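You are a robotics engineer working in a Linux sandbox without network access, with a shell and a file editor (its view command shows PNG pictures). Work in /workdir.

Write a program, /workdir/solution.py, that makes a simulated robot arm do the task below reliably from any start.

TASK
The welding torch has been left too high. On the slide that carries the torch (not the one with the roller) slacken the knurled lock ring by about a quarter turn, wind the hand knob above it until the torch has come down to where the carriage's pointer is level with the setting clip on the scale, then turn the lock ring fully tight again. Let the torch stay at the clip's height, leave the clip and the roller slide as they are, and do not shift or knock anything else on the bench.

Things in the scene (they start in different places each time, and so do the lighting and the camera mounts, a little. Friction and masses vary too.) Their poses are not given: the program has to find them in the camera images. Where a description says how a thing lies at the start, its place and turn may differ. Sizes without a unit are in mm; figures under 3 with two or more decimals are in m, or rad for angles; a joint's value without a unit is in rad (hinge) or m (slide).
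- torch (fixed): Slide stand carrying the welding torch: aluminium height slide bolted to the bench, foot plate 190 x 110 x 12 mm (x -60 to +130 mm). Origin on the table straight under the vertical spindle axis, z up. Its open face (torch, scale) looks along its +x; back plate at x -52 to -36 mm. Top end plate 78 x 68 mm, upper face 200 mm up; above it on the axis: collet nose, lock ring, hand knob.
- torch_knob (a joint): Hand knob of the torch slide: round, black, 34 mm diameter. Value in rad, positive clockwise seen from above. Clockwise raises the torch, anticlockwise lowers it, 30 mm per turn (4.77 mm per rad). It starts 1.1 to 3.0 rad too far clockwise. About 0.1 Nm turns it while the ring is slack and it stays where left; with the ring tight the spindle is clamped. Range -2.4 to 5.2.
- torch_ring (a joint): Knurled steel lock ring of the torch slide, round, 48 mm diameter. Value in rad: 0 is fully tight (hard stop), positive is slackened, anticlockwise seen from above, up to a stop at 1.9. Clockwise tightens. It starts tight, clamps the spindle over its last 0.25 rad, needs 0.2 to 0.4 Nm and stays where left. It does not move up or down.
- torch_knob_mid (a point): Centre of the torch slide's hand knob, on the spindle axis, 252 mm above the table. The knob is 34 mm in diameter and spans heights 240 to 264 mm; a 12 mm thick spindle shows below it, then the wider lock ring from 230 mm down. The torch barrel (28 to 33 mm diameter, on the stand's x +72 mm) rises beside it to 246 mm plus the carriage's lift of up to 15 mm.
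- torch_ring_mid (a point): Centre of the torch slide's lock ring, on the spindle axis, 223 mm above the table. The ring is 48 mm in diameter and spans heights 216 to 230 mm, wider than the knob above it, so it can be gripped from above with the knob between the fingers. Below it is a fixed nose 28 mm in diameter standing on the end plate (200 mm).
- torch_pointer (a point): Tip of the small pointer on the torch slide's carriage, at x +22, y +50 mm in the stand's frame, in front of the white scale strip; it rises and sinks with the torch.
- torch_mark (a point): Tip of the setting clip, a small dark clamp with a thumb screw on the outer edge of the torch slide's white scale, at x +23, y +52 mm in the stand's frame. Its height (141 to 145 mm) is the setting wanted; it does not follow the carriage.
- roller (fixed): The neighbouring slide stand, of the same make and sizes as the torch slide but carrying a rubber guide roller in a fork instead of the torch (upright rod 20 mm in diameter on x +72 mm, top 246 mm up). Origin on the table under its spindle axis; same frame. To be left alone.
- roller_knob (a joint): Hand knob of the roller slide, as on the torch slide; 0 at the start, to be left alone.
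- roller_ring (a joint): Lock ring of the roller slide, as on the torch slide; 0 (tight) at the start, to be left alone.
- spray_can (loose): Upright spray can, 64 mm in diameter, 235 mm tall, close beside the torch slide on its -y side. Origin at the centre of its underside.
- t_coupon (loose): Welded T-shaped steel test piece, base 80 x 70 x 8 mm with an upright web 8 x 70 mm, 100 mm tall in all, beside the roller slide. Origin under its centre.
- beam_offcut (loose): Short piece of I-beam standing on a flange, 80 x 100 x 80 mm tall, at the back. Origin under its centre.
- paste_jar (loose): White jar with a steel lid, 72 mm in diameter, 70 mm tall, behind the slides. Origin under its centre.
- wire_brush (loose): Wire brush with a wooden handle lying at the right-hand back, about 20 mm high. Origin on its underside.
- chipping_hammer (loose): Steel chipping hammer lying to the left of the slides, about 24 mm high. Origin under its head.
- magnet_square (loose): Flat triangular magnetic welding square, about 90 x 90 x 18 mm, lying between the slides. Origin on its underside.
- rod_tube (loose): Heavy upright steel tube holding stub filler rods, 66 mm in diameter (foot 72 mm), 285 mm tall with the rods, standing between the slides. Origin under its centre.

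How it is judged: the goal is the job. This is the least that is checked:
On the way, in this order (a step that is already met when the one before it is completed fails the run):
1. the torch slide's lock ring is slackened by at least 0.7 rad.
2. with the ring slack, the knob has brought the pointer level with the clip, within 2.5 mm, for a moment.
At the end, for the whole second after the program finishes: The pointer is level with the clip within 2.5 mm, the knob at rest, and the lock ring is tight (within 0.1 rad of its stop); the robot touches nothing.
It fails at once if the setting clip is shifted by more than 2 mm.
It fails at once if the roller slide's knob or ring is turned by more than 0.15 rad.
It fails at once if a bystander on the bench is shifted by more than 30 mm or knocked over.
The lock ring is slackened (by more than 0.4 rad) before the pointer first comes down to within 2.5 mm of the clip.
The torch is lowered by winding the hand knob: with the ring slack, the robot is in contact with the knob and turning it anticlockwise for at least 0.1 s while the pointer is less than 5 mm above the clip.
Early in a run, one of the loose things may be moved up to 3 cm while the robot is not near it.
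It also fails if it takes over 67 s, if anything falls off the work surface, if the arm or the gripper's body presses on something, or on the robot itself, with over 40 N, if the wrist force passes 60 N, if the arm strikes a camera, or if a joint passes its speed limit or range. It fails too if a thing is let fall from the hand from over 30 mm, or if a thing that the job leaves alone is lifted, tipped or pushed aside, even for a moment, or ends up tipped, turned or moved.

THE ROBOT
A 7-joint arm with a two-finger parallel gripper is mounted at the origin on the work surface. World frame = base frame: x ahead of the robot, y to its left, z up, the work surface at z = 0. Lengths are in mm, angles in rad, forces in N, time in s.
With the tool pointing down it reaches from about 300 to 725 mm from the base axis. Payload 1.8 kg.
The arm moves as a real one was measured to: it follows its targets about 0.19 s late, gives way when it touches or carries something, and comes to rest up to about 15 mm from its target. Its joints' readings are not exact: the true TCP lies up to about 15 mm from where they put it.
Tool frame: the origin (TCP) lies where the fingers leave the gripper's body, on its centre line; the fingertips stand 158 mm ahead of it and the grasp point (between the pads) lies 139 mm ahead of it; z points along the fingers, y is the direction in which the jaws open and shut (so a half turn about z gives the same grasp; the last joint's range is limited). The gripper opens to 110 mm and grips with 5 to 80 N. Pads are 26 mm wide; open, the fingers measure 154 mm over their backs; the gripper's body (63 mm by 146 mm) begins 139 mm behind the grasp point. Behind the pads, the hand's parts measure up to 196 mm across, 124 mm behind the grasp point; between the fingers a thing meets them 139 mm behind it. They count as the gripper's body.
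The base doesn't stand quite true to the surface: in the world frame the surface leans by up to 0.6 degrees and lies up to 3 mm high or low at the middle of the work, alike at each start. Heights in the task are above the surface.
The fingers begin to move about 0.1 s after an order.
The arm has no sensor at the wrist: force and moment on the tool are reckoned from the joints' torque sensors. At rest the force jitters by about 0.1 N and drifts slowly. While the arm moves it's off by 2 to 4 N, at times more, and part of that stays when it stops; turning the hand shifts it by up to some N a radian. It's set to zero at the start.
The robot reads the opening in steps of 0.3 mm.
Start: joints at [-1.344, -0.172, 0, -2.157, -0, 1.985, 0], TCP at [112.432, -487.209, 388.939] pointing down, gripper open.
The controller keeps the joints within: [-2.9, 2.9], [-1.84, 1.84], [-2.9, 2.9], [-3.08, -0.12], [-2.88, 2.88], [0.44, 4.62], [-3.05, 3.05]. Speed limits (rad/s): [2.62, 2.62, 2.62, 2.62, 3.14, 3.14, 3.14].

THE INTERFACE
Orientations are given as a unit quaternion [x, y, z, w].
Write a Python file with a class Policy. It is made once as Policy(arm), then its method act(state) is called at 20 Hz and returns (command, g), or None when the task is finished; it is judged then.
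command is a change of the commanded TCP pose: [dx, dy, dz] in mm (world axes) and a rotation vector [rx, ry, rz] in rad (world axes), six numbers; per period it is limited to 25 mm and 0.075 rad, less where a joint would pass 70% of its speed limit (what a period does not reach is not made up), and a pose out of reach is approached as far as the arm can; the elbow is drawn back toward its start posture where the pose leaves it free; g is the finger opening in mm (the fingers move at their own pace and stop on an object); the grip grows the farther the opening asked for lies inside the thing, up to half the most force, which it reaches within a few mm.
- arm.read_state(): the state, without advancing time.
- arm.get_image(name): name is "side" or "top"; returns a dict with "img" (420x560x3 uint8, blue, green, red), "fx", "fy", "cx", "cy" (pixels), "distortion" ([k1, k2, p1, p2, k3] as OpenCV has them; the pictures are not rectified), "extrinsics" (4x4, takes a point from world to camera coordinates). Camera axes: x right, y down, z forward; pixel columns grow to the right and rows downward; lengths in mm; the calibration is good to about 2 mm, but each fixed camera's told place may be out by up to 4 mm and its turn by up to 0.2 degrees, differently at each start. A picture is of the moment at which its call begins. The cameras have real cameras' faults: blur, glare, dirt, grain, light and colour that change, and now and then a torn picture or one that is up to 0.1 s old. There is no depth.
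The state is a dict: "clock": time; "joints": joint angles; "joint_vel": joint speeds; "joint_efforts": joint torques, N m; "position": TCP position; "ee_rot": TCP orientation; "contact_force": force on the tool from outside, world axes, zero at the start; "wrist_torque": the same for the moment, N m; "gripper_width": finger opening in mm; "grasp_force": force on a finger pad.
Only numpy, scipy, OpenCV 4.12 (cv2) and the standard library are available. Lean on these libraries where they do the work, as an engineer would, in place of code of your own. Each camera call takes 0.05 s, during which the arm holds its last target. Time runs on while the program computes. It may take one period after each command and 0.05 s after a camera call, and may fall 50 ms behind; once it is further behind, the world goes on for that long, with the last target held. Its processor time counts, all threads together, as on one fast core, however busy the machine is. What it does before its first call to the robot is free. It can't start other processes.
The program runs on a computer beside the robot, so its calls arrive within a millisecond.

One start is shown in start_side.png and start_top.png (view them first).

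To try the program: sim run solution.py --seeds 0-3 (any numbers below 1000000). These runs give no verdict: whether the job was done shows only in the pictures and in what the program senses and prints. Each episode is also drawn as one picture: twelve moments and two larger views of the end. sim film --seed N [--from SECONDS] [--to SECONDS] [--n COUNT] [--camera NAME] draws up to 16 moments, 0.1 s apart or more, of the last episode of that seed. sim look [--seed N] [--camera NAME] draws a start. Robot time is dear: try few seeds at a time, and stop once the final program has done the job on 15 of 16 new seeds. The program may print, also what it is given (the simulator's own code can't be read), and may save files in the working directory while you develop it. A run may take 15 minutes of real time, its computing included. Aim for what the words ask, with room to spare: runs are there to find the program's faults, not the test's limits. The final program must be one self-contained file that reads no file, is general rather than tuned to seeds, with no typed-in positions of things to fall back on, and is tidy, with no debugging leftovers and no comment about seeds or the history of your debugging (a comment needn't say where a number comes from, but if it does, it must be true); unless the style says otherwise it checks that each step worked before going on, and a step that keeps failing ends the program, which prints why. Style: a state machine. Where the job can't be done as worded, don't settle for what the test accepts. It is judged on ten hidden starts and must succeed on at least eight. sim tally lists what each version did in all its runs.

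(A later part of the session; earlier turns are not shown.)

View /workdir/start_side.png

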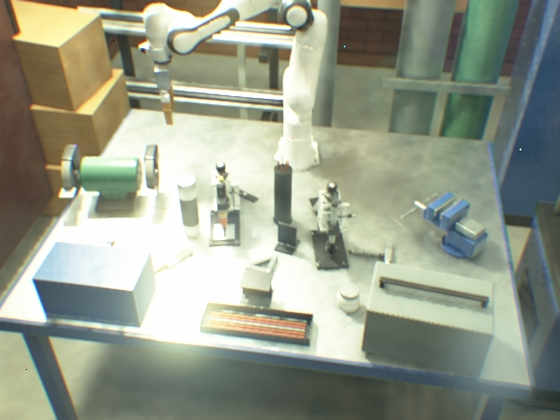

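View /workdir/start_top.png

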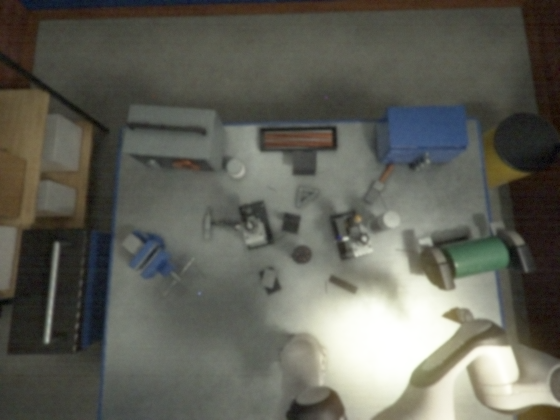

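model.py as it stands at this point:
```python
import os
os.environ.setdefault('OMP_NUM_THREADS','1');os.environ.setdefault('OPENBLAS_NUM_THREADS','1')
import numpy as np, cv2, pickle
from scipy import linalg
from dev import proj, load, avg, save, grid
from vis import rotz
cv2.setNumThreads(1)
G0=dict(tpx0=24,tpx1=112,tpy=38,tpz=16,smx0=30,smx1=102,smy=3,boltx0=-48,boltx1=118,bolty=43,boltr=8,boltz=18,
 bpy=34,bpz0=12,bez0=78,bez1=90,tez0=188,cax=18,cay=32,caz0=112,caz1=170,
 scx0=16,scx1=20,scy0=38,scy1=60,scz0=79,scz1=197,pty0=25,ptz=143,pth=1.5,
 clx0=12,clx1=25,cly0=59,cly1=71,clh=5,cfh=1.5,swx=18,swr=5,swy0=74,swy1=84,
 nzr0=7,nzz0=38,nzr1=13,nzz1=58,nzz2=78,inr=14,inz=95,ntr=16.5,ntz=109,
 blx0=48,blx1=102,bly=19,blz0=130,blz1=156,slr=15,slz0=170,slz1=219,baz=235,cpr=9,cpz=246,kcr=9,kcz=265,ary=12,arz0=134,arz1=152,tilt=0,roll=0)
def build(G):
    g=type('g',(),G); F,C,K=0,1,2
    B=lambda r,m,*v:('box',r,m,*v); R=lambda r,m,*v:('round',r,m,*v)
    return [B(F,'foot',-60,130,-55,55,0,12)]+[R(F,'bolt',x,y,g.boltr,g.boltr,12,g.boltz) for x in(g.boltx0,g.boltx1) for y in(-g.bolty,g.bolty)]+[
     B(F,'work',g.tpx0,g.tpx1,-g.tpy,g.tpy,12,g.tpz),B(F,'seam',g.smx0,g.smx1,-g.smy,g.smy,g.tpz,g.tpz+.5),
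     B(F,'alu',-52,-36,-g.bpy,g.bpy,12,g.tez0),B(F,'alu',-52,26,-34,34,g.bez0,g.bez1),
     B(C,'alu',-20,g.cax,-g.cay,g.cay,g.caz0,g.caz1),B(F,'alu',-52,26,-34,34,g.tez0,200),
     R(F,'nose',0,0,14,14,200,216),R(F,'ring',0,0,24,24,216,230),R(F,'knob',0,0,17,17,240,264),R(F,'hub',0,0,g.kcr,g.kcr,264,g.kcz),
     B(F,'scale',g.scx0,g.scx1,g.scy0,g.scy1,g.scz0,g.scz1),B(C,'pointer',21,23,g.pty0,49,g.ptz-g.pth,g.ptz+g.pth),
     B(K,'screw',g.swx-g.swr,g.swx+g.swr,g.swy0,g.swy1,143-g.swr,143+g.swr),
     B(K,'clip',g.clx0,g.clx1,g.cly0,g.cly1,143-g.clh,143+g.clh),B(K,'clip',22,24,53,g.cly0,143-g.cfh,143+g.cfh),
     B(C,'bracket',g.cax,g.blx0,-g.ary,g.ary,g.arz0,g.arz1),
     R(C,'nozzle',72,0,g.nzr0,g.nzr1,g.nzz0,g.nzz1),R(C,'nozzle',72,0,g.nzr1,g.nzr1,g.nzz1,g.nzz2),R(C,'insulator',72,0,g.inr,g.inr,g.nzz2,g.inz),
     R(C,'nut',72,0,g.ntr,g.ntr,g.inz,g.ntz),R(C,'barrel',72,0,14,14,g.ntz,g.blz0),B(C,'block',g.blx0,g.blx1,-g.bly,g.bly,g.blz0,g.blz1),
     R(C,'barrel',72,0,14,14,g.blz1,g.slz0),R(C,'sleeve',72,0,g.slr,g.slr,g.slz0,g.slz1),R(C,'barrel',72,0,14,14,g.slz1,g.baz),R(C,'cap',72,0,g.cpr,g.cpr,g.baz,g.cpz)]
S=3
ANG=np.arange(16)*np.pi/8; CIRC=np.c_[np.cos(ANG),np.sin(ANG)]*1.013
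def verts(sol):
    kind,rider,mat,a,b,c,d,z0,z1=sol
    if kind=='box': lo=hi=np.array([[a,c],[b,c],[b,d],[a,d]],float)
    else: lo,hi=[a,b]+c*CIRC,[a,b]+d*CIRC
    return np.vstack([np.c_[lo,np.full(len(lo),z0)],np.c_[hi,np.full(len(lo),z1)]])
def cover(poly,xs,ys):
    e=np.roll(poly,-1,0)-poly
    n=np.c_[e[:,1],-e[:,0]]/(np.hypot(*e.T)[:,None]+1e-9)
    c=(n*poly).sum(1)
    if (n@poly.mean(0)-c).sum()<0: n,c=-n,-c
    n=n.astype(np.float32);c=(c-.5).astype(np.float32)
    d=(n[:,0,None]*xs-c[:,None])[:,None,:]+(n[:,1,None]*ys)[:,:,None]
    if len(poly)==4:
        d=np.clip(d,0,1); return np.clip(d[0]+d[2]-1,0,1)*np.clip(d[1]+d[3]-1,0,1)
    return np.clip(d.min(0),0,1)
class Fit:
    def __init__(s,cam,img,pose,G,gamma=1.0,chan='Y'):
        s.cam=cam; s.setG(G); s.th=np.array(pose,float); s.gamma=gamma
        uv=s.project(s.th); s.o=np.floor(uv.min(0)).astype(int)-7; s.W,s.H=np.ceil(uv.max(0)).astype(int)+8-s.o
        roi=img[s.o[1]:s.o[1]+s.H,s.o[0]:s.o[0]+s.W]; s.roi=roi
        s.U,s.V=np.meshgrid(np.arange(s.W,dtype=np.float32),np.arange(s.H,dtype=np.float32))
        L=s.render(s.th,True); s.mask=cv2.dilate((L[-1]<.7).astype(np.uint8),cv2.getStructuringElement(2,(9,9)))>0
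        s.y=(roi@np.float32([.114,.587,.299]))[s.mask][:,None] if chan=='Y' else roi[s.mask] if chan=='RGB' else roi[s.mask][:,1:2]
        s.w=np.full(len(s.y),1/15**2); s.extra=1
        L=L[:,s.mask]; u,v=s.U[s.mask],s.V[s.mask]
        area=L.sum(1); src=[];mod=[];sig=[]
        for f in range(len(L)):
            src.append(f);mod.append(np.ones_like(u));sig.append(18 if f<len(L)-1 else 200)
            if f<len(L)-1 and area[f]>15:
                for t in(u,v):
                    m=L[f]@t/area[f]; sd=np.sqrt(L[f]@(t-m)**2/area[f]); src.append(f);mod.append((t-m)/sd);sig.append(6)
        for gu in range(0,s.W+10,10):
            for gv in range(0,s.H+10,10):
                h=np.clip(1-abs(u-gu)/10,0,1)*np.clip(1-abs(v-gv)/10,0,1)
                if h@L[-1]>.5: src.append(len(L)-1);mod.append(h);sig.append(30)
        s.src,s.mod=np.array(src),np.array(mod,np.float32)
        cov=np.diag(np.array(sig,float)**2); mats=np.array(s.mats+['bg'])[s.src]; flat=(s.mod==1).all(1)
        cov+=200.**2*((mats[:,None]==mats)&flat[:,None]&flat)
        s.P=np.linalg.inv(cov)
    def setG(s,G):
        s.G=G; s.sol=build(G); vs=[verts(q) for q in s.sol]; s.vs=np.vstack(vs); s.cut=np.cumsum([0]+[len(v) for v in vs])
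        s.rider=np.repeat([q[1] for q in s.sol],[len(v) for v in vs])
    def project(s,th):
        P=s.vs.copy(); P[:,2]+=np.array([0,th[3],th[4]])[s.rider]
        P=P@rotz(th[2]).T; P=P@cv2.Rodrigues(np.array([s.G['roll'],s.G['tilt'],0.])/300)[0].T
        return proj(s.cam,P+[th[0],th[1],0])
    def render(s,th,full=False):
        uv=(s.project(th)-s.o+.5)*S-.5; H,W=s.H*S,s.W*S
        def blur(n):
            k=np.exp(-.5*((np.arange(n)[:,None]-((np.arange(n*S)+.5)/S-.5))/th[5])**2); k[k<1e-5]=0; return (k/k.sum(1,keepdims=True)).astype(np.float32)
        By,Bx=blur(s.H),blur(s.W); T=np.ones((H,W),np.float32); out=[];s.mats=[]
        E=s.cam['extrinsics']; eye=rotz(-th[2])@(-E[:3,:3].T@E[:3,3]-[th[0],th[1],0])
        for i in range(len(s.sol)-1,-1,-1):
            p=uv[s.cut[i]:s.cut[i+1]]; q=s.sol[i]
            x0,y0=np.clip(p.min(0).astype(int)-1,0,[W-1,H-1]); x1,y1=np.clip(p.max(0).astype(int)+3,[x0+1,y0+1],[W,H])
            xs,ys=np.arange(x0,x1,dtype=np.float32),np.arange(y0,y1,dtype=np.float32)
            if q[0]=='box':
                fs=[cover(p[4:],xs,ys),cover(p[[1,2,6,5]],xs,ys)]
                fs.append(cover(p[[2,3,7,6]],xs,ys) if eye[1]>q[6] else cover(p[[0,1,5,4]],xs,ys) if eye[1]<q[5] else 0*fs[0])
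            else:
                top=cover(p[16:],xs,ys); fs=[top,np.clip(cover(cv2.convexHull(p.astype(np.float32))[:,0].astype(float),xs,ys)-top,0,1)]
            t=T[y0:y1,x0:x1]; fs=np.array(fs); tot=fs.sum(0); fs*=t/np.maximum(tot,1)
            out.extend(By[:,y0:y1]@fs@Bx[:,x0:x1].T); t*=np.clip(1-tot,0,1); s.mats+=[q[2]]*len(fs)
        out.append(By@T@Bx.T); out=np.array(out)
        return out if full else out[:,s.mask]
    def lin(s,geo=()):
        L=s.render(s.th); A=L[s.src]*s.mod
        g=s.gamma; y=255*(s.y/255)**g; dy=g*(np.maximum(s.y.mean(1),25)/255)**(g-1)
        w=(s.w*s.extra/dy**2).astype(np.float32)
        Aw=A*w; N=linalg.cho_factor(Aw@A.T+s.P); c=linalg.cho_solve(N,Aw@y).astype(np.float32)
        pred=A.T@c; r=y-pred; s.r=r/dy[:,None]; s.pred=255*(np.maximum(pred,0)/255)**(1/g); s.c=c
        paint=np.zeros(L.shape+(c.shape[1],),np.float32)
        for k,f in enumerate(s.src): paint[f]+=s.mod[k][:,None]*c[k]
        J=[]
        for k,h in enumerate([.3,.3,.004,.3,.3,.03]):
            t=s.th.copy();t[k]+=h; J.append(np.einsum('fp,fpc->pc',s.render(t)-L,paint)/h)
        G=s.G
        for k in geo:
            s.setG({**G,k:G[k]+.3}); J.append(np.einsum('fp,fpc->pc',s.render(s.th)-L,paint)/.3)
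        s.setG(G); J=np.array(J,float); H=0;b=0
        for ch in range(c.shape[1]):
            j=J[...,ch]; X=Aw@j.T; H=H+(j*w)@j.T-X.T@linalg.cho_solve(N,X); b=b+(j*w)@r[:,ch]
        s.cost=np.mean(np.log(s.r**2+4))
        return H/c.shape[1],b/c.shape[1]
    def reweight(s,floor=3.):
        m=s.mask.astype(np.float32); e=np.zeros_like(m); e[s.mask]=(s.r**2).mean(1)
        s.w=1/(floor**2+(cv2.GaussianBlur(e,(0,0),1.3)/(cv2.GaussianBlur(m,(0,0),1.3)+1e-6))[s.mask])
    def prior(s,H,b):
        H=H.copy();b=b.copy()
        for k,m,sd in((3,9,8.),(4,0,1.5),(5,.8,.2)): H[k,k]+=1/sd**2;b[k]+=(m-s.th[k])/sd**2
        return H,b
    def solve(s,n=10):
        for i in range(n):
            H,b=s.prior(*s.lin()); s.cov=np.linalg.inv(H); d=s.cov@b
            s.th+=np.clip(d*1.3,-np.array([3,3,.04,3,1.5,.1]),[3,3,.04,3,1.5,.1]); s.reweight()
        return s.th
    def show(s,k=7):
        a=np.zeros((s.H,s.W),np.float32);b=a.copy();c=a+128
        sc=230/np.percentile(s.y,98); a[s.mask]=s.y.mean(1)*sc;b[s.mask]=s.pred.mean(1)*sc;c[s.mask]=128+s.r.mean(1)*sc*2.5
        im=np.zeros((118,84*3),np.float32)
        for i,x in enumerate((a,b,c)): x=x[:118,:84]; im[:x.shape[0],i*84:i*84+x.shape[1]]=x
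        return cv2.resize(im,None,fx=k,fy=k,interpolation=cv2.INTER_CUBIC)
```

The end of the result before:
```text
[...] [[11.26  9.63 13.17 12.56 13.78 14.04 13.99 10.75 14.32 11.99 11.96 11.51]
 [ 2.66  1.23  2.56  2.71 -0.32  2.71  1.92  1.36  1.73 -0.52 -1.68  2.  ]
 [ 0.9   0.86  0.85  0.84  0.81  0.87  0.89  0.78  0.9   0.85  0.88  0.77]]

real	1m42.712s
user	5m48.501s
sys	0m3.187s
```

```bash
cd /workdir; cat > part_head.py <<'E'
"""Lower the welding torch to its setting clip.

The torch slide is found by the colours of the torch.  A model of the slide is then
drawn and fitted to the side picture, which gives the heights of pointer and clip to a
fraction of a pixel.  The hand finds the spindle by touch, slackens the ring, winds the
knob, tightens the ring against its stop and checks the result in the picture.

Lengths are in mm, angles in rad (anticlockwise seen from above), forces in N.
"""
from collections import deque

import cv2
import numpy as np
from scipy import linalg, ndimage
from scipy.spatial.transform import Rotation

cv2.setNumThreads(1)

# ------------------------------------------------------------------ the slide

MM_PER_RAD = 30 / (2 * np.pi)
KNOB_DIAMETER, RING_DIAMETER = 34, 48
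KNOB_TOP = 265
TORCH_X = 72
CAP_HEIGHT = 244            # middle of the torch's brass cap, carriage not lifted
CLIP_RANGE = 2              # the clip sits this far above or below its middle height

FIXED, CARRIAGE, CLIP = range(3)

# The slide in its own frame, from back to front as the side camera sees it.  Pointer and
# clip are drawn level.  Sizes the task does not give were fitted to camera pictures.
# box:   what it moves with, material, x0, x1, y0, y1, z0, z1
# round: what it moves with, material, x, y, lower radius, upper radius, z0, z1
E
cat > part_vis.py <<'E'


class StepFailed(Exception):
    """A step's check did not pass."""


# --------------------------------------------------------------------- vision

def about_z(angle):
    return Rotation.from_rotvec([0, 0, angle]).as_matrix()


class Picture:
    """A burst of frames from one camera, merged, with the camera's calibration."""

    def __init__(self, arm, name, count):
        frames = [arm.get_image(name) for _ in range(count)]
        stack = np.sort(np.array([f["img"] for f in frames]), axis=0)
        self.img = stack[1:-1].mean(axis=0, dtype=np.float32)   # drops torn frames' outliers
        f = frames[0]
        self.matrix = np.array([[f["fx"], 0, f["cx"]], [0, f["fy"], f["cy"]], [0, 0, 1.0]])
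        self.distortion = np.array(f["distortion"], float)
        extrinsics = np.array(f["extrinsics"], float)
        self.rot, self.shift = extrinsics[:3, :3], extrinsics[:3, 3]
        self.eye = -self.rot.T @ self.shift

    def project(self, points):
        pixels, _ = cv2.projectPoints(points.reshape(-1, 3), cv2.Rodrigues(self.rot)[0],
                                      self.shift, self.matrix, self.distortion)
        return pixels.reshape(*points.shape[:-1], 2)

    def sample(self, layer, points):
        """The values of an image-sized layer where the world points appear."""
        u, v = np.moveaxis(self.project(points), -1, 0)
        return ndimage.map_coordinates(layer, [v, u], order=1, mode="nearest")

    def warmth(self):
        """How much more orange each pixel is than its surroundings."""
        img = cv2.GaussianBlur(self.img, (0, 0), 1.0)
        ratio = np.log((img[..., 2] + 15) / (img[..., 0] + 15))
        around = cv2.medianBlur(np.clip(128.5 + 100 * ratio, 0, 255).astype(np.uint8), 21)
        return np.maximum(ratio - (around.astype(np.float32) - 128) / 100, 0)


def plane(xs, ys, z):
    return np.stack(np.meshgrid(xs, ys, [z], indexing="ij"), axis=-1)[:, :, 0].astype(float)


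def torch_candidates(side, top):
    """Places within reach where a brass cap stands over a copper nozzle, best first."""
    spread = np.ones((3, 3), np.uint8)
    in_side, in_top = cv2.dilate(side.warmth(), spread), cv2.dilate(top.warmth(), spread)
    cap = plane(np.arange(250, 800, 5), np.arange(-500, 500, 5), 250)
    nozzle = cap - [0, 0, 190]
    score = np.cbrt(side.sample(in_side, cap) * side.sample(in_side, nozzle)
                    * top.sample(in_top, cap))
    score = cv2.GaussianBlur(score, (0, 0), 1)
    peaks = (score == ndimage.maximum_filter(score, 13)) & (score > 0.08)
    return cap[peaks][np.argsort(-score[peaks])][:3, :2]


def rough_pose(side, torch_xy):
    """The stand's x, y and yaw that best lay its dark foot plate's outline on the picture."""
    shade = np.log(cv2.GaussianBlur(side.img[..., 1], (0, 0), 0.8) + 10)
    edges = [((130, -50, 0), (130, 50, 0), (1, 0, 0)),
             ((-40, 55, 6), (130, 55, 6), (0, 1, 0)),
             ((-40, -55, 6), (130, -55, 6), (0, -1, 0))]
    outline = np.vstack([np.linspace(a, b, 10) for a, b, _ in edges]) - [TORCH_X, 0, 0]
    outward = 5 * np.repeat([normal for _, _, normal in edges], 10, axis=0)
    places = plane(torch_xy[0] + np.arange(-21, 22, 3), torch_xy[1] + np.arange(-12, 13, 3), 0)
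    places = places.reshape(-1, 1, 3)
    tries = []
    for yaw in np.arange(-0.9, 0.9, 0.04):
        rot = about_z(yaw)
        step = (side.sample(shade, (outline + outward) @ rot.T + places)
                - side.sample(shade, (outline - outward) @ rot.T + places))
        score = np.tanh(step / 0.4).mean(axis=1)
        x, y, _ = places[score.argmax(), 0] - TORCH_X * rot[:, 0]
        tries.append((score.max(), x, y, yaw))
    return max(tries)[1:]


def cap_from_above(top, near, height):
    """Where the top camera sees the torch's brass cap, close to an expected place."""
    points = plane(near[0] + np.arange(-30, 31), near[1] + np.arange(-30, 31), height)
    warmth = top.sample(top.warmth(), points)
    blobs, _ = ndimage.label(warmth > 0.5 * warmth.max())
    weight = (warmth - 0.5 * warmth.max()) * (blobs == blobs.flat[warmth.argmax()])
    return np.average(points.reshape(-1, 3), axis=0, weights=weight.ravel() + 1e-12)[:2]

E
cat > part_fit.py <<'E'

def corners(kind, a, b, c, d, z0, z1):
    """A solid's lower outline followed by its upper one."""
    if kind == "box":
        lower = upper = np.array([[a, c], [b, c], [b, d], [a, d]], float)
    else:
        angles = np.arange(16) * np.pi / 8
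        circle = 1.013 * np.c_[np.cos(angles), np.sin(angles)]   # same area as the circle
        lower, upper = [a, b] + c * circle, [a, b] + d * circle
    return np.vstack([np.insert(lower, 2, z0, axis=1), np.insert(upper, 2, z1, axis=1)])


def coverage(polygon, xs, ys):
    """The share of each cell of a grid that a convex polygon covers."""
    edge = np.roll(polygon, -1, axis=0) - polygon
    normal = np.c_[edge[:, 1], -edge[:, 0]] / (np.hypot(*edge.T)[:, None] + 1e-9)
    offset = (normal * polygon).sum(axis=1)
    if (normal @ polygon.mean(axis=0) - offset).sum() < 0:
        normal, offset = -normal, -offset
    normal, offset = normal.astype(np.float32), (offset - 0.5).astype(np.float32)
    inside = ((normal[:, :1] * xs - offset[:, None])[:, None, :]
              + (normal[:, 1:] * ys)[:, :, None])
    if len(polygon) > 4:
        return np.clip(inside.min(axis=0), 0, 1)
    inside = np.clip(inside, 0, 1)      # opposite edges in pairs, right for thin strips too
    return np.maximum(inside[0] + inside[2] - 1, 0) * np.maximum(inside[1] + inside[3] - 1, 0)


class SlideFit:
    """Fits a drawing of the torch slide to the side picture.

    The parameters are the stand's x, y and yaw, the carriage's lift and the clip's offset.
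    The brightness of every face and of the background is solved for linearly at each step,
    so the lighting need not be known; glints and shadows are weighted down.
    """

    FINE = 3                # drawing cells per pixel
    BLUR = 0.83             # pixels
    GAMMA = 2.2
    PROBE = np.array([0.3, 0.3, 0.004, 0.3, 0.3])
    MAX_STEP = np.array([3, 3, 0.04, 3, 1.0])

    def __init__(self, side, params, hand_on_knob=False):
        self.side, self.params = side, np.array(params, float)
        self.solids = [corners(kind, *size) for kind, _, _, *size in SLIDE]
        pixels = np.vstack(self.outlines(self.params))
        self.origin = np.floor(pixels.min(axis=0)).astype(int) - 7
        width, height = np.ceil(pixels.max(axis=0)).astype(int) + 8 - self.origin
        crop = side.img[max(self.origin[1], 0):, max(self.origin[0], 0):][:height, :width]
        if self.origin.min() < 0 or crop.shape[:2] != (height, width):
            raise StepFailed("the slide is not wholly in the side picture")
        self.blur_rows, self.blur_cols = self.blur_matrix(height), self.blur_matrix(width)
        layers, materials = self.draw(self.params)
        disc = cv2.getStructuringElement(cv2.MORPH_ELLIPSE, (9, 9))
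        self.mask = cv2.dilate((layers[-1] < 0.7).astype(np.uint8), disc) > 0
        if hand_on_knob:
            row = side.project(np.array([*self.params[:2], 195.0]))[1] - self.origin[1]
            self.mask[:int(row)] = False
        grey = cv2.cvtColor(crop, cv2.COLOR_BGR2GRAY)[self.mask]
        self.light = 255 * (grey / 255) ** self.GAMMA
        self.light_per_grey = self.GAMMA * (np.maximum(grey, 25) / 255) ** (self.GAMMA - 1)
        self.make_shading(layers[:, self.mask], materials)

    def blur_matrix(self, size):
        cells = (np.arange(size * self.FINE) + 0.5) / self.FINE - 0.5
        kernel = np.exp(-0.5 * ((np.arange(size)[:, None] - cells) / self.BLUR) ** 2)
        kernel[kernel < 1e-5] = 0
        return (kernel / kernel.sum(axis=1, keepdims=True)).astype(np.float32)

    def outlines(self, params):
        x, y, yaw, lift, clip = params
        rise = {FIXED: 0, CARRIAGE: lift, CLIP: clip}
        points = np.vstack([p + [0, 0, rise[part[1]]] for p, part in zip(self.solids, SLIDE)])
        pixels = self.side.project(points @ about_z(yaw).T + [x, y, 0])
        return np.split(pixels, np.cumsum([len(p) for p in self.solids])[:-1])

    def draw(self, params):
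        """How much of each pixel each face takes up (the background last), and the materials."""
        clear = np.ones((self.blur_rows.shape[1], self.blur_cols.shape[1]), np.float32)
        size = np.array(clear.shape[::-1])
        eye_y = (about_z(-params[2]) @ (self.side.eye - [*params[:2], 0]))[1]
        layers, materials = [], []
        for (kind, _, material, *dims), p in zip(SLIDE[::-1], self.outlines(params)[::-1]):
            p = (p - self.origin + 0.5) * self.FINE - 0.5
            x0, y0 = np.clip(p.min(axis=0).astype(int) - 1, 0, size - 1)
            x1, y1 = np.clip(p.max(axis=0).astype(int) + 3, [x0 + 1, y0 + 1], size)
            grid = np.arange(x0, x1, dtype=np.float32), np.arange(y0, y1, dtype=np.float32)
            lid = coverage(p[len(p) // 2:], *grid)
            if kind == "box":
                flank = coverage(p[[2, 3, 7, 6] if eye_y > dims[3] else [0, 1, 5, 4]], *grid)
                flank *= not dims[2] <= eye_y <= dims[3]
                faces = np.array([lid, coverage(p[[1, 2, 6, 5]], *grid), flank])
            else:
                hull = cv2.convexHull(p.astype(np.float32))[:, 0].astype(float)
                faces = np.array([lid, np.maximum(coverage(hull, *grid) - lid, 0)])
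            total = faces.sum(axis=0)
            faces *= clear[y0:y1, x0:x1] / np.maximum(total, 1)
            clear[y0:y1, x0:x1] *= np.maximum(1 - total, 0)
            layers.extend(self.blur_rows[:, y0:y1] @ faces @ self.blur_cols[:, x0:x1].T)
            materials += [material] * len(faces)
        layers.append(self.blur_rows @ clear @ self.blur_cols.T)
        return np.array(layers), materials + ["background"]

    def make_shading(self, layers, materials):
        """The brightness terms: a level per face, slopes on large faces, a smooth background."""
        rows, cols = np.nonzero(self.mask)
        background = len(layers) - 1
        terms = [(face, np.ones(len(rows)), 18) for face in range(len(layers))]
        for face in np.flatnonzero(layers[:-1].sum(axis=1) > 15):
            for axis in (rows, cols):
                centred = axis - np.average(axis, weights=layers[face])
                spread = np.sqrt(np.average(centred ** 2, weights=layers[face]))
                terms.append((face, centred / spread, 6))
        for row in range(0, rows.max() + 10, 10):
            for col in range(0, cols.max() + 10, 10):
                hat = (np.maximum(1 - abs(rows - row) / 10, 0)
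                       * np.maximum(1 - abs(cols - col) / 10, 0))
                if hat @ layers[background] > 0.5:
                    terms.append((background, hat, 30))
        faces, shapes, spreads = zip(*terms)
        self.faces, self.shapes = np.array(faces), np.array(shapes, np.float32)
        expected = np.diag(np.square(spreads, dtype=float))
        expected[:len(layers), :len(layers)] += 200 ** 2 * np.equal.outer(materials, materials)
        self.shading_prior = np.linalg.inv(expected)

    def local_variance(self, residual):
        squares = np.zeros(self.mask.shape, np.float32)
        squares[self.mask] = residual ** 2
        total, share = (cv2.GaussianBlur(a, (0, 0), 1.3)[self.mask]
                        for a in (squares, self.mask.astype(np.float32)))
        return 3 ** 2 + total / share

    def solve(self, steps, prior, prior_spread):
        """Robust Gauss-Newton; returns the parameters and their formal standard errors."""
        variance = 15.0 ** 2
        firmness = 1 / np.square(prior_spread)
        for _ in range(steps):
            layers = self.draw(self.params)[0][:, self.mask]
            basis = layers[self.faces] * self.shapes
            weight = (1 / (variance * self.light_per_grey ** 2)).astype(np.float32)
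            weighted = basis * weight
            normal = linalg.cho_factor(weighted @ basis.T + self.shading_prior)
            shading = linalg.cho_solve(normal, weighted @ self.light).astype(np.float32)
            residual = self.light - shading @ basis
            paint = np.zeros_like(layers)
            np.add.at(paint, self.faces, self.shapes * shading[:, None])
            slopes = np.array([
                ((self.draw(self.params + probe)[0][:, self.mask] - layers) * paint).sum(axis=0)
                / probe.sum() for probe in np.diag(self.PROBE)])
            cross = weighted @ slopes.T
            covariance = np.linalg.inv((slopes * weight) @ slopes.T + np.diag(firmness)
                                       - cross.T @ linalg.cho_solve(normal, cross))
            step = covariance @ (slopes @ (weight * residual) + firmness * (prior - self.params))
            self.params += np.clip(1.3 * step, -self.MAX_STEP, self.MAX_STEP)
            variance = self.local_variance(residual / self.light_per_grey)
        return self.params, np.sqrt(np.diag(covariance))

E
cat > part_robot.py <<'E'

# --------------------------------------------------------------------- motion

RATE = 20
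FINGER_LENGTH = 158
LAG = 5                     # periods by which the arm trails its target


def wrap(angle):
    return (angle + np.pi) % (2 * np.pi) - np.pi


class Hand:
    """Moves the fingertips with the tool pointing down.

    The motions are generators that yield once per control period.  While the hand is free,
    an integrator trims away the distance at which the arm comes to rest from its target.
    """

    def __init__(self, state):
        self.yaw = 0.0
        self.sense(state)
        self.target, self.target_yaw = self.tip.copy(), self.yaw
        self.sent, self.sent_yaw = self.tip.copy(), self.yaw
        self.recent = deque([self.tip.copy()], maxlen=LAG + 1)
        self.trim = np.zeros(3)
        self.opening = self.width
        self.free = True

    def sense(self, state):
        axes = Rotation.from_quat(state["ee_rot"]).as_matrix()
        self.tip = state["position"] + FINGER_LENGTH * axes[:, 2]
        self.yaw += wrap(np.arctan2(axes[1, 0], axes[0, 0]) - self.yaw)
        self.jaw_axis = np.append(axes[:2, 1], 0)
        self.lift_force = state["contact_force"][2]
        self.torque = state["wrist_torque"][2]
        self.width, self.grip_force = state["gripper_width"], state["grasp_force"]

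    def command(self):
        self.recent.append(self.target.copy())
        if self.free:
            still = np.ptp(self.recent, axis=0) < 0.5
            self.trim += 0.1 * still * np.clip(self.target - self.tip, -8, 8)
            self.trim = np.clip(self.trim, -30, 30)
        shift = self.target + self.trim - self.sent
        shift *= 24 / max(np.linalg.norm(shift), 24)
        turn = np.clip(self.target_yaw - self.sent_yaw, -0.072, 0.072)
        self.sent += shift
        self.sent_yaw += turn
        return np.r_[shift, 0, 0, turn], self.opening

    @staticmethod
    def wait(seconds):
        for _ in range(round(seconds * RATE)):
            yield

    def glide(self, xy=None, z=None, yaw=None, speed=150, turn_speed=1.35):
        """A smooth move that follows an arc round the arm's base."""
        def polar(p, angle):
            return np.array([np.hypot(p[0], p[1]), np.arctan2(p[1], p[0]), p[2], angle])

        goal = [*(self.target[:2] if xy is None else xy), self.target[2] if z is None else z]
        start = polar(self.target, self.target_yaw)
        span = polar(goal, self.target_yaw if yaw is None else yaw) - start
        length = np.linalg.norm(span[:3] * [1, start[0] + max(span[0], 0), 1])
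        seconds = max(1.5 * length / speed, 1.5 * abs(span[3]) / turn_speed, 0.3)
        for t in np.linspace(0, 1, int(seconds * RATE) + 2)[1:]:
            radius, bearing, height, self.target_yaw = start + span * t * t * (3 - 2 * t)
            self.target = np.array([radius * np.cos(bearing), radius * np.sin(bearing), height])
            yield

    def settle(self, tolerance=1.5):
        yield from self.wait(0.25)
        for _ in range(2 * RATE):
            if np.linalg.norm(self.target - self.tip) < tolerance:
                return
            yield
        if np.linalg.norm(self.target - self.tip) > 5:
            raise StepFailed("the hand did not reach its target")

    def lower(self, z):
        """Goes down to a height, and backs off if the fingers land on something."""
        start, unloaded = self.target[2], self.lift_force
        for motion in (self.glide(z=z, speed=100), self.settle()):
            for _ in motion:
                if self.lift_force - unloaded > 9:
                    yield from self.glide(z=start)
                    raise StepFailed("the fingers landed on something")
                yield

    def feel_down(self, lowest):
        """Goes down slowly until the fingertips touch; returns their height there."""
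        forces = deque([self.lift_force], maxlen=RATE)
        while self.lift_force - np.median(forces) < 3.5 or self.tip[2] - self.target[2] < 6:
            if self.tip[2] < lowest:
                raise StepFailed("the fingertips did not meet the knob's top")
            forces.append(self.lift_force)
            self.target[2] -= 25 / RATE
            yield
        return self.tip[2]

    def grip(self, diameter):
        """Closes on a round thing, lets it centre the hand and returns the width held."""
        self.free = False
        while self.opening > diameter - 10:
            self.opening -= 3
            yield
        yield from self.wait(0.35)
        if self.grip_force < 20:
            return 0.0
        self.target += self.jaw_axis * ((self.tip - self.target) @ self.jaw_axis)
        return self.width

    def release(self, opening):
        self.opening = opening
        for _ in range(RATE):
            yield
            if abs(self.width - opening) < 3:
                self.free = True
                return
        raise StepFailed("the fingers did not reach their opening")


# -------------------------------------------------------------------- the job

# Fingertip heights.
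TRAVEL_HEIGHT = 335         # over the tallest thing on the bench
OVER_KNOB = 290
KNOB_HEIGHT = 239
RING_HEIGHT = 211

SEARCH_OPENING, RING_OPENING, KNOB_OPENING = 88, 68, 54
PAD_GIVE = 3                # a full grip reads this much less than the diameter held
QUARTER_TURN = 1.55
LEVEL_TOLERANCE = 1.0
MAX_FAILURES = 3
TIME_LIMIT = 67


class Policy:
    """A state machine: each state is a generator that returns the next state.

    A state whose check fails raises StepFailed and is tried again from a safe height.
    """

    def __init__(self, arm):
        self.arm = arm
        self.hand = None
        self.clock = 0.0
        self.slide = None       # fitted parameters of the slide
        self.axis = None        # the spindle's x and y, as the arm reckons them
        self.z_offset = 0.0     # the arm's reckoned height less the true one
        self.excess = None      # the pointer's height above the clip
        self.slack = 0.0        # how far the ring has been slackened
        self.machine = self.run()

    def act(self, state):
        if self.hand is None:
            self.hand = Hand(state)
        self.hand.sense(state)
        self.clock = state["clock"]
        try:
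            next(self.machine)
        except StopIteration:
            return None
        return self.hand.command()

    def run(self):
        state, failures = self.locate, {}
        while state is not None:
            try:
                state = yield from state()
            except StepFailed as reason:
                name = state.__name__
                failures[name] = failures.get(name, 0) + 1
                print(f"{name}: {reason}")
                yield from self.back_off()
                if failures[name] >= MAX_FAILURES or self.clock > TIME_LIMIT - 8:
                    print(f"Giving up: the step '{name}' keeps failing.")
                    return

    # States

    def locate(self):
        """Finds the torch slide and reads the heights of its pointer and clip."""
        side, top = Picture(self.arm, "side", 7), Picture(self.arm, "top", 4)
        yield
        for torch_xy in torch_candidates(side, top):
            guess = np.r_[rough_pose(side, torch_xy), 10, 0]
            fit = SlideFit(side, guess)
            self.slide, error = fit.solve(12, guess, [30, 30, 0.3, 8, 1.2])
            if error[3] < 1.0 and 2 < self.slide[3] < 19:
                break
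        else:
            raise StepFailed("no torch slide found in the pictures")
        x, y, yaw, lift, clip = self.slide
        reach = TORCH_X * about_z(yaw)[:2, 0]
        from_above = cap_from_above(top, [x, y] + reach, CAP_HEIGHT + lift) - reach
        self.axis = 0.7 * from_above + 0.3 * self.slide[:2]
        self.excess = lift - np.clip(clip, -CLIP_RANGE, CLIP_RANGE)
        print(f"The pointer is {self.excess:.1f} mm above the clip.")
        return self.approach

    def approach(self):
        hand = self.hand
        hand.opening = SEARCH_OPENING
        yield from hand.glide(z=TRAVEL_HEIGHT, speed=300)
        yield from hand.glide(xy=self.axis, yaw=self.heading(np.pi / 4), speed=430)
        yield from hand.glide(z=OVER_KNOB + 5)
        yield from hand.settle(3)
        return self.centre

    def centre(self):
        """Finds the spindle by gripping the clamped knob in two directions at right angles."""
        hand = self.hand
        yield from hand.release(SEARCH_OPENING)
        yield from hand.lower(KNOB_HEIGHT + 3)
        good = 0
        for _ in range(5):
            width = yield from hand.grip(KNOB_DIAMETER)
            good = good + 1 if width > KNOB_DIAMETER - PAD_GIVE - 2 else 0
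            self.axis = hand.target[:2].copy()
            yield from hand.release(SEARCH_OPENING - 8)
            if good == 2:
                return self.touch
            side = np.sign(hand.target_yaw - self.heading(0))
            yield from hand.glide(yaw=self.heading(-side * np.pi / 4))
            yield from hand.settle()
        raise StepFailed("the fingers did not close squarely on the knob")

    def touch(self):
        """Finds the height of the knob's top with the closed fingers."""
        hand = self.hand
        yield from hand.glide(z=OVER_KNOB)
        yield from hand.settle(4)
        yield from hand.release(2)
        self.z_offset = (yield from hand.feel_down(KNOB_TOP - 22)) - KNOB_TOP
        yield from hand.glide(z=KNOB_TOP + self.z_offset + 8)
        yield from hand.settle(4)
        return self.slacken

    def slacken(self):
        hand = self.hand
        turn = QUARTER_TURN - self.slack
        yield from self.take(RING_DIAMETER, RING_OPENING, RING_HEIGHT, -turn / 2)
        self.slack += yield from self.turn(turn, torque_limit=0.9)
        yield from hand.release(RING_OPENING)
        if self.slack < QUARTER_TURN - 0.3:
            raise StepFailed("the lock ring did not turn a quarter")
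        print(f"The ring is slackened by {self.slack:.2f} rad.")
        return self.wind

    def wind(self):
        """Winds the knob by the measured height, looks again and corrects."""
        hand = self.hand
        yield from self.take(KNOB_DIAMETER, KNOB_OPENING, KNOB_HEIGHT,
                             -np.clip(self.excess / MM_PER_RAD / 2, -1.5, 1.5))
        for _ in range(3):
            turned = yield from self.turn(self.excess / MM_PER_RAD, torque_limit=0.6)
            self.excess -= turned * MM_PER_RAD
            seen = yield from self.read_scale(hand_on_knob=True)
            agrees = abs(seen - self.excess) < 2
            self.excess = (seen + self.excess) / 2 if agrees else seen
            print(f"Wound {turned:.2f} rad; the pointer reads {seen:+.1f} mm from the clip.")
            if agrees and abs(self.excess) < LEVEL_TOLERANCE / 2:
                break
            if abs(hand.yaw + self.excess / MM_PER_RAD - self.heading(0)) > 1.9:
                break
        yield from hand.release(KNOB_OPENING)
        if abs(self.excess) > LEVEL_TOLERANCE:
            raise StepFailed("the pointer did not come level with the clip")
        return self.tighten

    def tighten(self):
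        """Turns the ring back until its hard stop is felt."""
        hand = self.hand
        yield from self.take(RING_DIAMETER, RING_OPENING, RING_HEIGHT, self.slack / 2 + 0.05)
        start, unloaded = hand.yaw, hand.torque
        yield from hand.glide(yaw=hand.target_yaw - max(self.slack - 0.1, 0), turn_speed=1.2)
        while unloaded - hand.torque < 0.75 and start - hand.target_yaw < self.slack + 0.5:
            hand.target_yaw -= 0.3 / RATE
            yield
        yield from hand.wait(0.3)
        torque, turned = unloaded - hand.torque, start - hand.yaw
        yield from hand.glide(yaw=hand.yaw)
        yield from hand.release(RING_OPENING)
        self.slack = max(self.slack - turned, 0)
        if torque < 0.6 or self.slack > 0.08:
            raise StepFailed("the lock ring's stop was not felt where expected")
        print(f"The ring is tight after {turned:.2f} rad, at {torque:.2f} Nm.")
        self.slack = 0.0
        return self.verify

    def verify(self):
        """Takes the hand away and checks that the torch has stayed at the clip."""
        yield from self.hand.glide(z=TRAVEL_HEIGHT)
        yield from self.hand.settle(4)
        seen = yield from self.read_scale(hand_on_knob=True)
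        if abs(seen) > 2:
            raise StepFailed(f"the pointer reads {seen:+.1f} mm from the clip")
        print(f"Done: the pointer reads {seen:+.1f} mm from the clip.")
        return None

    # Shared pieces

    def heading(self, angle):
        """The hand's yaw; at angle 0 the jaws open across the slide, clear of the torch."""
        return self.slide[2] + angle

    def take(self, diameter, opening, height, angle):
        """Grips the ring or the knob, having turned the hand above the ring."""
        hand = self.hand
        yield from hand.release(max(opening, hand.opening) if hand.target[2] < KNOB_HEIGHT
                                + self.z_offset - 1 else opening)
        height += self.z_offset
        if hand.target[2] < height - 1:
            yield from hand.glide(z=height)
            yield from hand.settle(4)
            yield from hand.release(opening)
        yield from hand.glide(xy=self.axis, yaw=self.heading(angle))
        yield from hand.lower(height)
        width = yield from hand.grip(diameter)
        if abs(width + PAD_GIVE - diameter) > 3:
            raise StepFailed(f"held {width:.0f} mm where {diameter} mm was expected")

    def turn(self, angle, torque_limit):
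        """Turns what the hand holds, stopping if it binds; returns the angle turned."""
        hand = self.hand
        start, unloaded = hand.yaw, hand.torque
        for _ in hand.glide(yaw=hand.target_yaw + angle, turn_speed=1.2):
            if abs(hand.torque - unloaded) > torque_limit:
                hand.target_yaw = hand.yaw
                break
            yield
        yield from hand.wait(0.5)
        return hand.yaw - start

    def read_scale(self, hand_on_knob):
        """The pointer's height above the clip in a fresh picture."""
        side = Picture(self.arm, "side", 6)
        yield
        guess = self.slide.copy()
        guess[3] = guess[4] + self.excess
        params, error = SlideFit(side, guess, hand_on_knob).solve(
            7, guess, [0.2, 0.2, 0.003, 8, 0.4])
        if error[3] > 1.0:
            raise StepFailed("the carriage cannot be made out in the picture")
        return params[3] - np.clip(params[4], -CLIP_RANGE, CLIP_RANGE)

    def back_off(self):
        """Lets go and rises clear of the slide."""
        hand = self.hand
        hand.opening = max(hand.opening, min(hand.width + 20, SEARCH_OPENING))
        hand.target_yaw = hand.yaw
        yield from hand.wait(0.4)
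        hand.free = True
        yield from hand.glide(z=max(hand.target[2], OVER_KNOB + 5))
        yield from hand.wait(0.4)
E
cat > part_dev.py <<'E'


import pickle, time
_Base=Policy
class _Arm:
    def __init__(s,arm): s.arm=arm; s.frames=[]
    def get_image(s,n):
        f=s.arm.get_image(n); s.frames.append((n,f)); return f
class Policy(_Base):
    TRUTH=False
    def __init__(s,arm):
        super().__init__(_Arm(arm)); s.log=[]; s.shots=[]; s.extra={}; s.wound=0.
    def act(s,st):
        r=super().act(st); h=s.hand
        if s.arm.frames: s.shots.append(dict(clock=st['clock'],frames=s.arm.frames,wound=s.wound,tag=s.tag())); s.arm.frames=[]
        s.log.append(dict(st,tag=s.tag(),cmd=h.target+[0,0,158],cyaw=h.target_yaw,g=h.opening,trim=h.trim.copy()))
        if 'axis0' not in s.extra and s.axis is not None: s.extra['axis0']=s.axis.copy()
        if r is None:
            print('slide',np.round(s.slide,2),'axis moved',np.round(s.axis-s.extra['axis0'],1),'dz %.1f'%s.z_offset)
            s.extra.update(slide=s.slide,axis=s.axis,dz=s.z_offset)
            pickle.dump((s.log,s.shots,s.extra),open('/workdir/data/last.pkl','wb'))
        return r
    def tag(s):
        g=s.machine.gi_yieldfrom
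        return g.__name__ if g else 'end'
    def turn(s,angle,torque_limit):
        t=yield from super().turn(angle,torque_limit)
        if s.hand.width<38: s.wound+=t
        return t
    def tighten(s):
        if not s.TRUTH: return (yield from super().tighten())
        h=s.hand
        yield from s.take(KNOB_DIAMETER,KNOB_OPENING,KNOB_HEIGHT,-1.6)
        yield from s.turn(1.5,.6)
        y0,m0,w0=h.yaw,h.torque,s.wound
        while h.torque-m0>-.35 and h.torque-m0<.35 and h.target_yaw<y0+2: h.target_yaw+=.025; yield
        yield from h.wait(.3); stop=w0+h.yaw-y0; m=h.torque-m0
        s.extra['lift']=(stop-2.4)*MM_PER_RAD; print('true lift %.2f (torque %.2f)'%(s.extra['lift'],m))
        s.wound=stop
        yield from s.turn(-1.2,2); Picture(s.arm,'side',6); yield
        yield from h.release(KNOB_OPENING); yield from h.glide(z=300); yield from h.wait(.3)
        return None
E
cat > mk.py <<'E'
import sys,pickle
from model import build
G=pickle.load(open(sys.argv[1],'rb'))[0]
n=lambda v:('%.1f'%v).rstrip('0').rstrip('.')
rows=''.join('    ("%s", %s, "%s", %s),\n'%(k,['FIXED','CARRIAGE','CLIP'][r],m,', '.join(map(n,v))) for k,r,m,*v in build(G))
R=lambda f:open(f).read()
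sol=R('part_head.py')+'SLIDE = [\n'+rows+']\n'+R('part_vis.py')+R('part_fit.py')+R('part_robot.py')
open('solution.py','w').write(sol); open('dbg.py','w').write(sol+R('part_dev.py')); open('truth.py','w').write(sol+R('part_dev.py').replace('TRUTH=False','TRUTH=True'))
E
sed -i "s/return \[B(F,'foot'/return [B(F,'foot'/" model.py
cat > go.sh <<'E'
p=$1; shift
for s in "$@"; do rm -f data/last.pkl; sim run $p.py --seeds $s | grep -v -e '^1 run' -e printed; mv data/last.pkl data/${p}_$s.pkl; done
E
python3 mk.py G_2.2_Y.pkl; bash go.sh dbg 3
```

```text
seed 3: ran (60.98 s, 1.08 s of it while the program computed)
  peaks (forces smoothed over 0.04 s; joint_speed as a share of its limit): {'wrist_N': 6.75, 'joint_speed': 0.42}
    The pointer is 9.8 mm above the clip.
    The ring is slackened by 1.52 rad.
    Wound 2.02 rad; the pointer reads +0.4 mm from the clip.
    tighten: the lock ring's stop was not felt where expected
    tighten: the lock ring's stop was not felt where expected
    tighten: the lock ring's stop was not felt where expected
    Giving up: the step 'tighten' keeps failing.
    slide [4.1655e+02 2.5776e+02 8.0000e-02 1.1830e+01 2.5900e+00] axis moved [8.5 0.2] dz 3.8
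seed 3 drawn, picture: /workdir/pics/film_14_3.png
```

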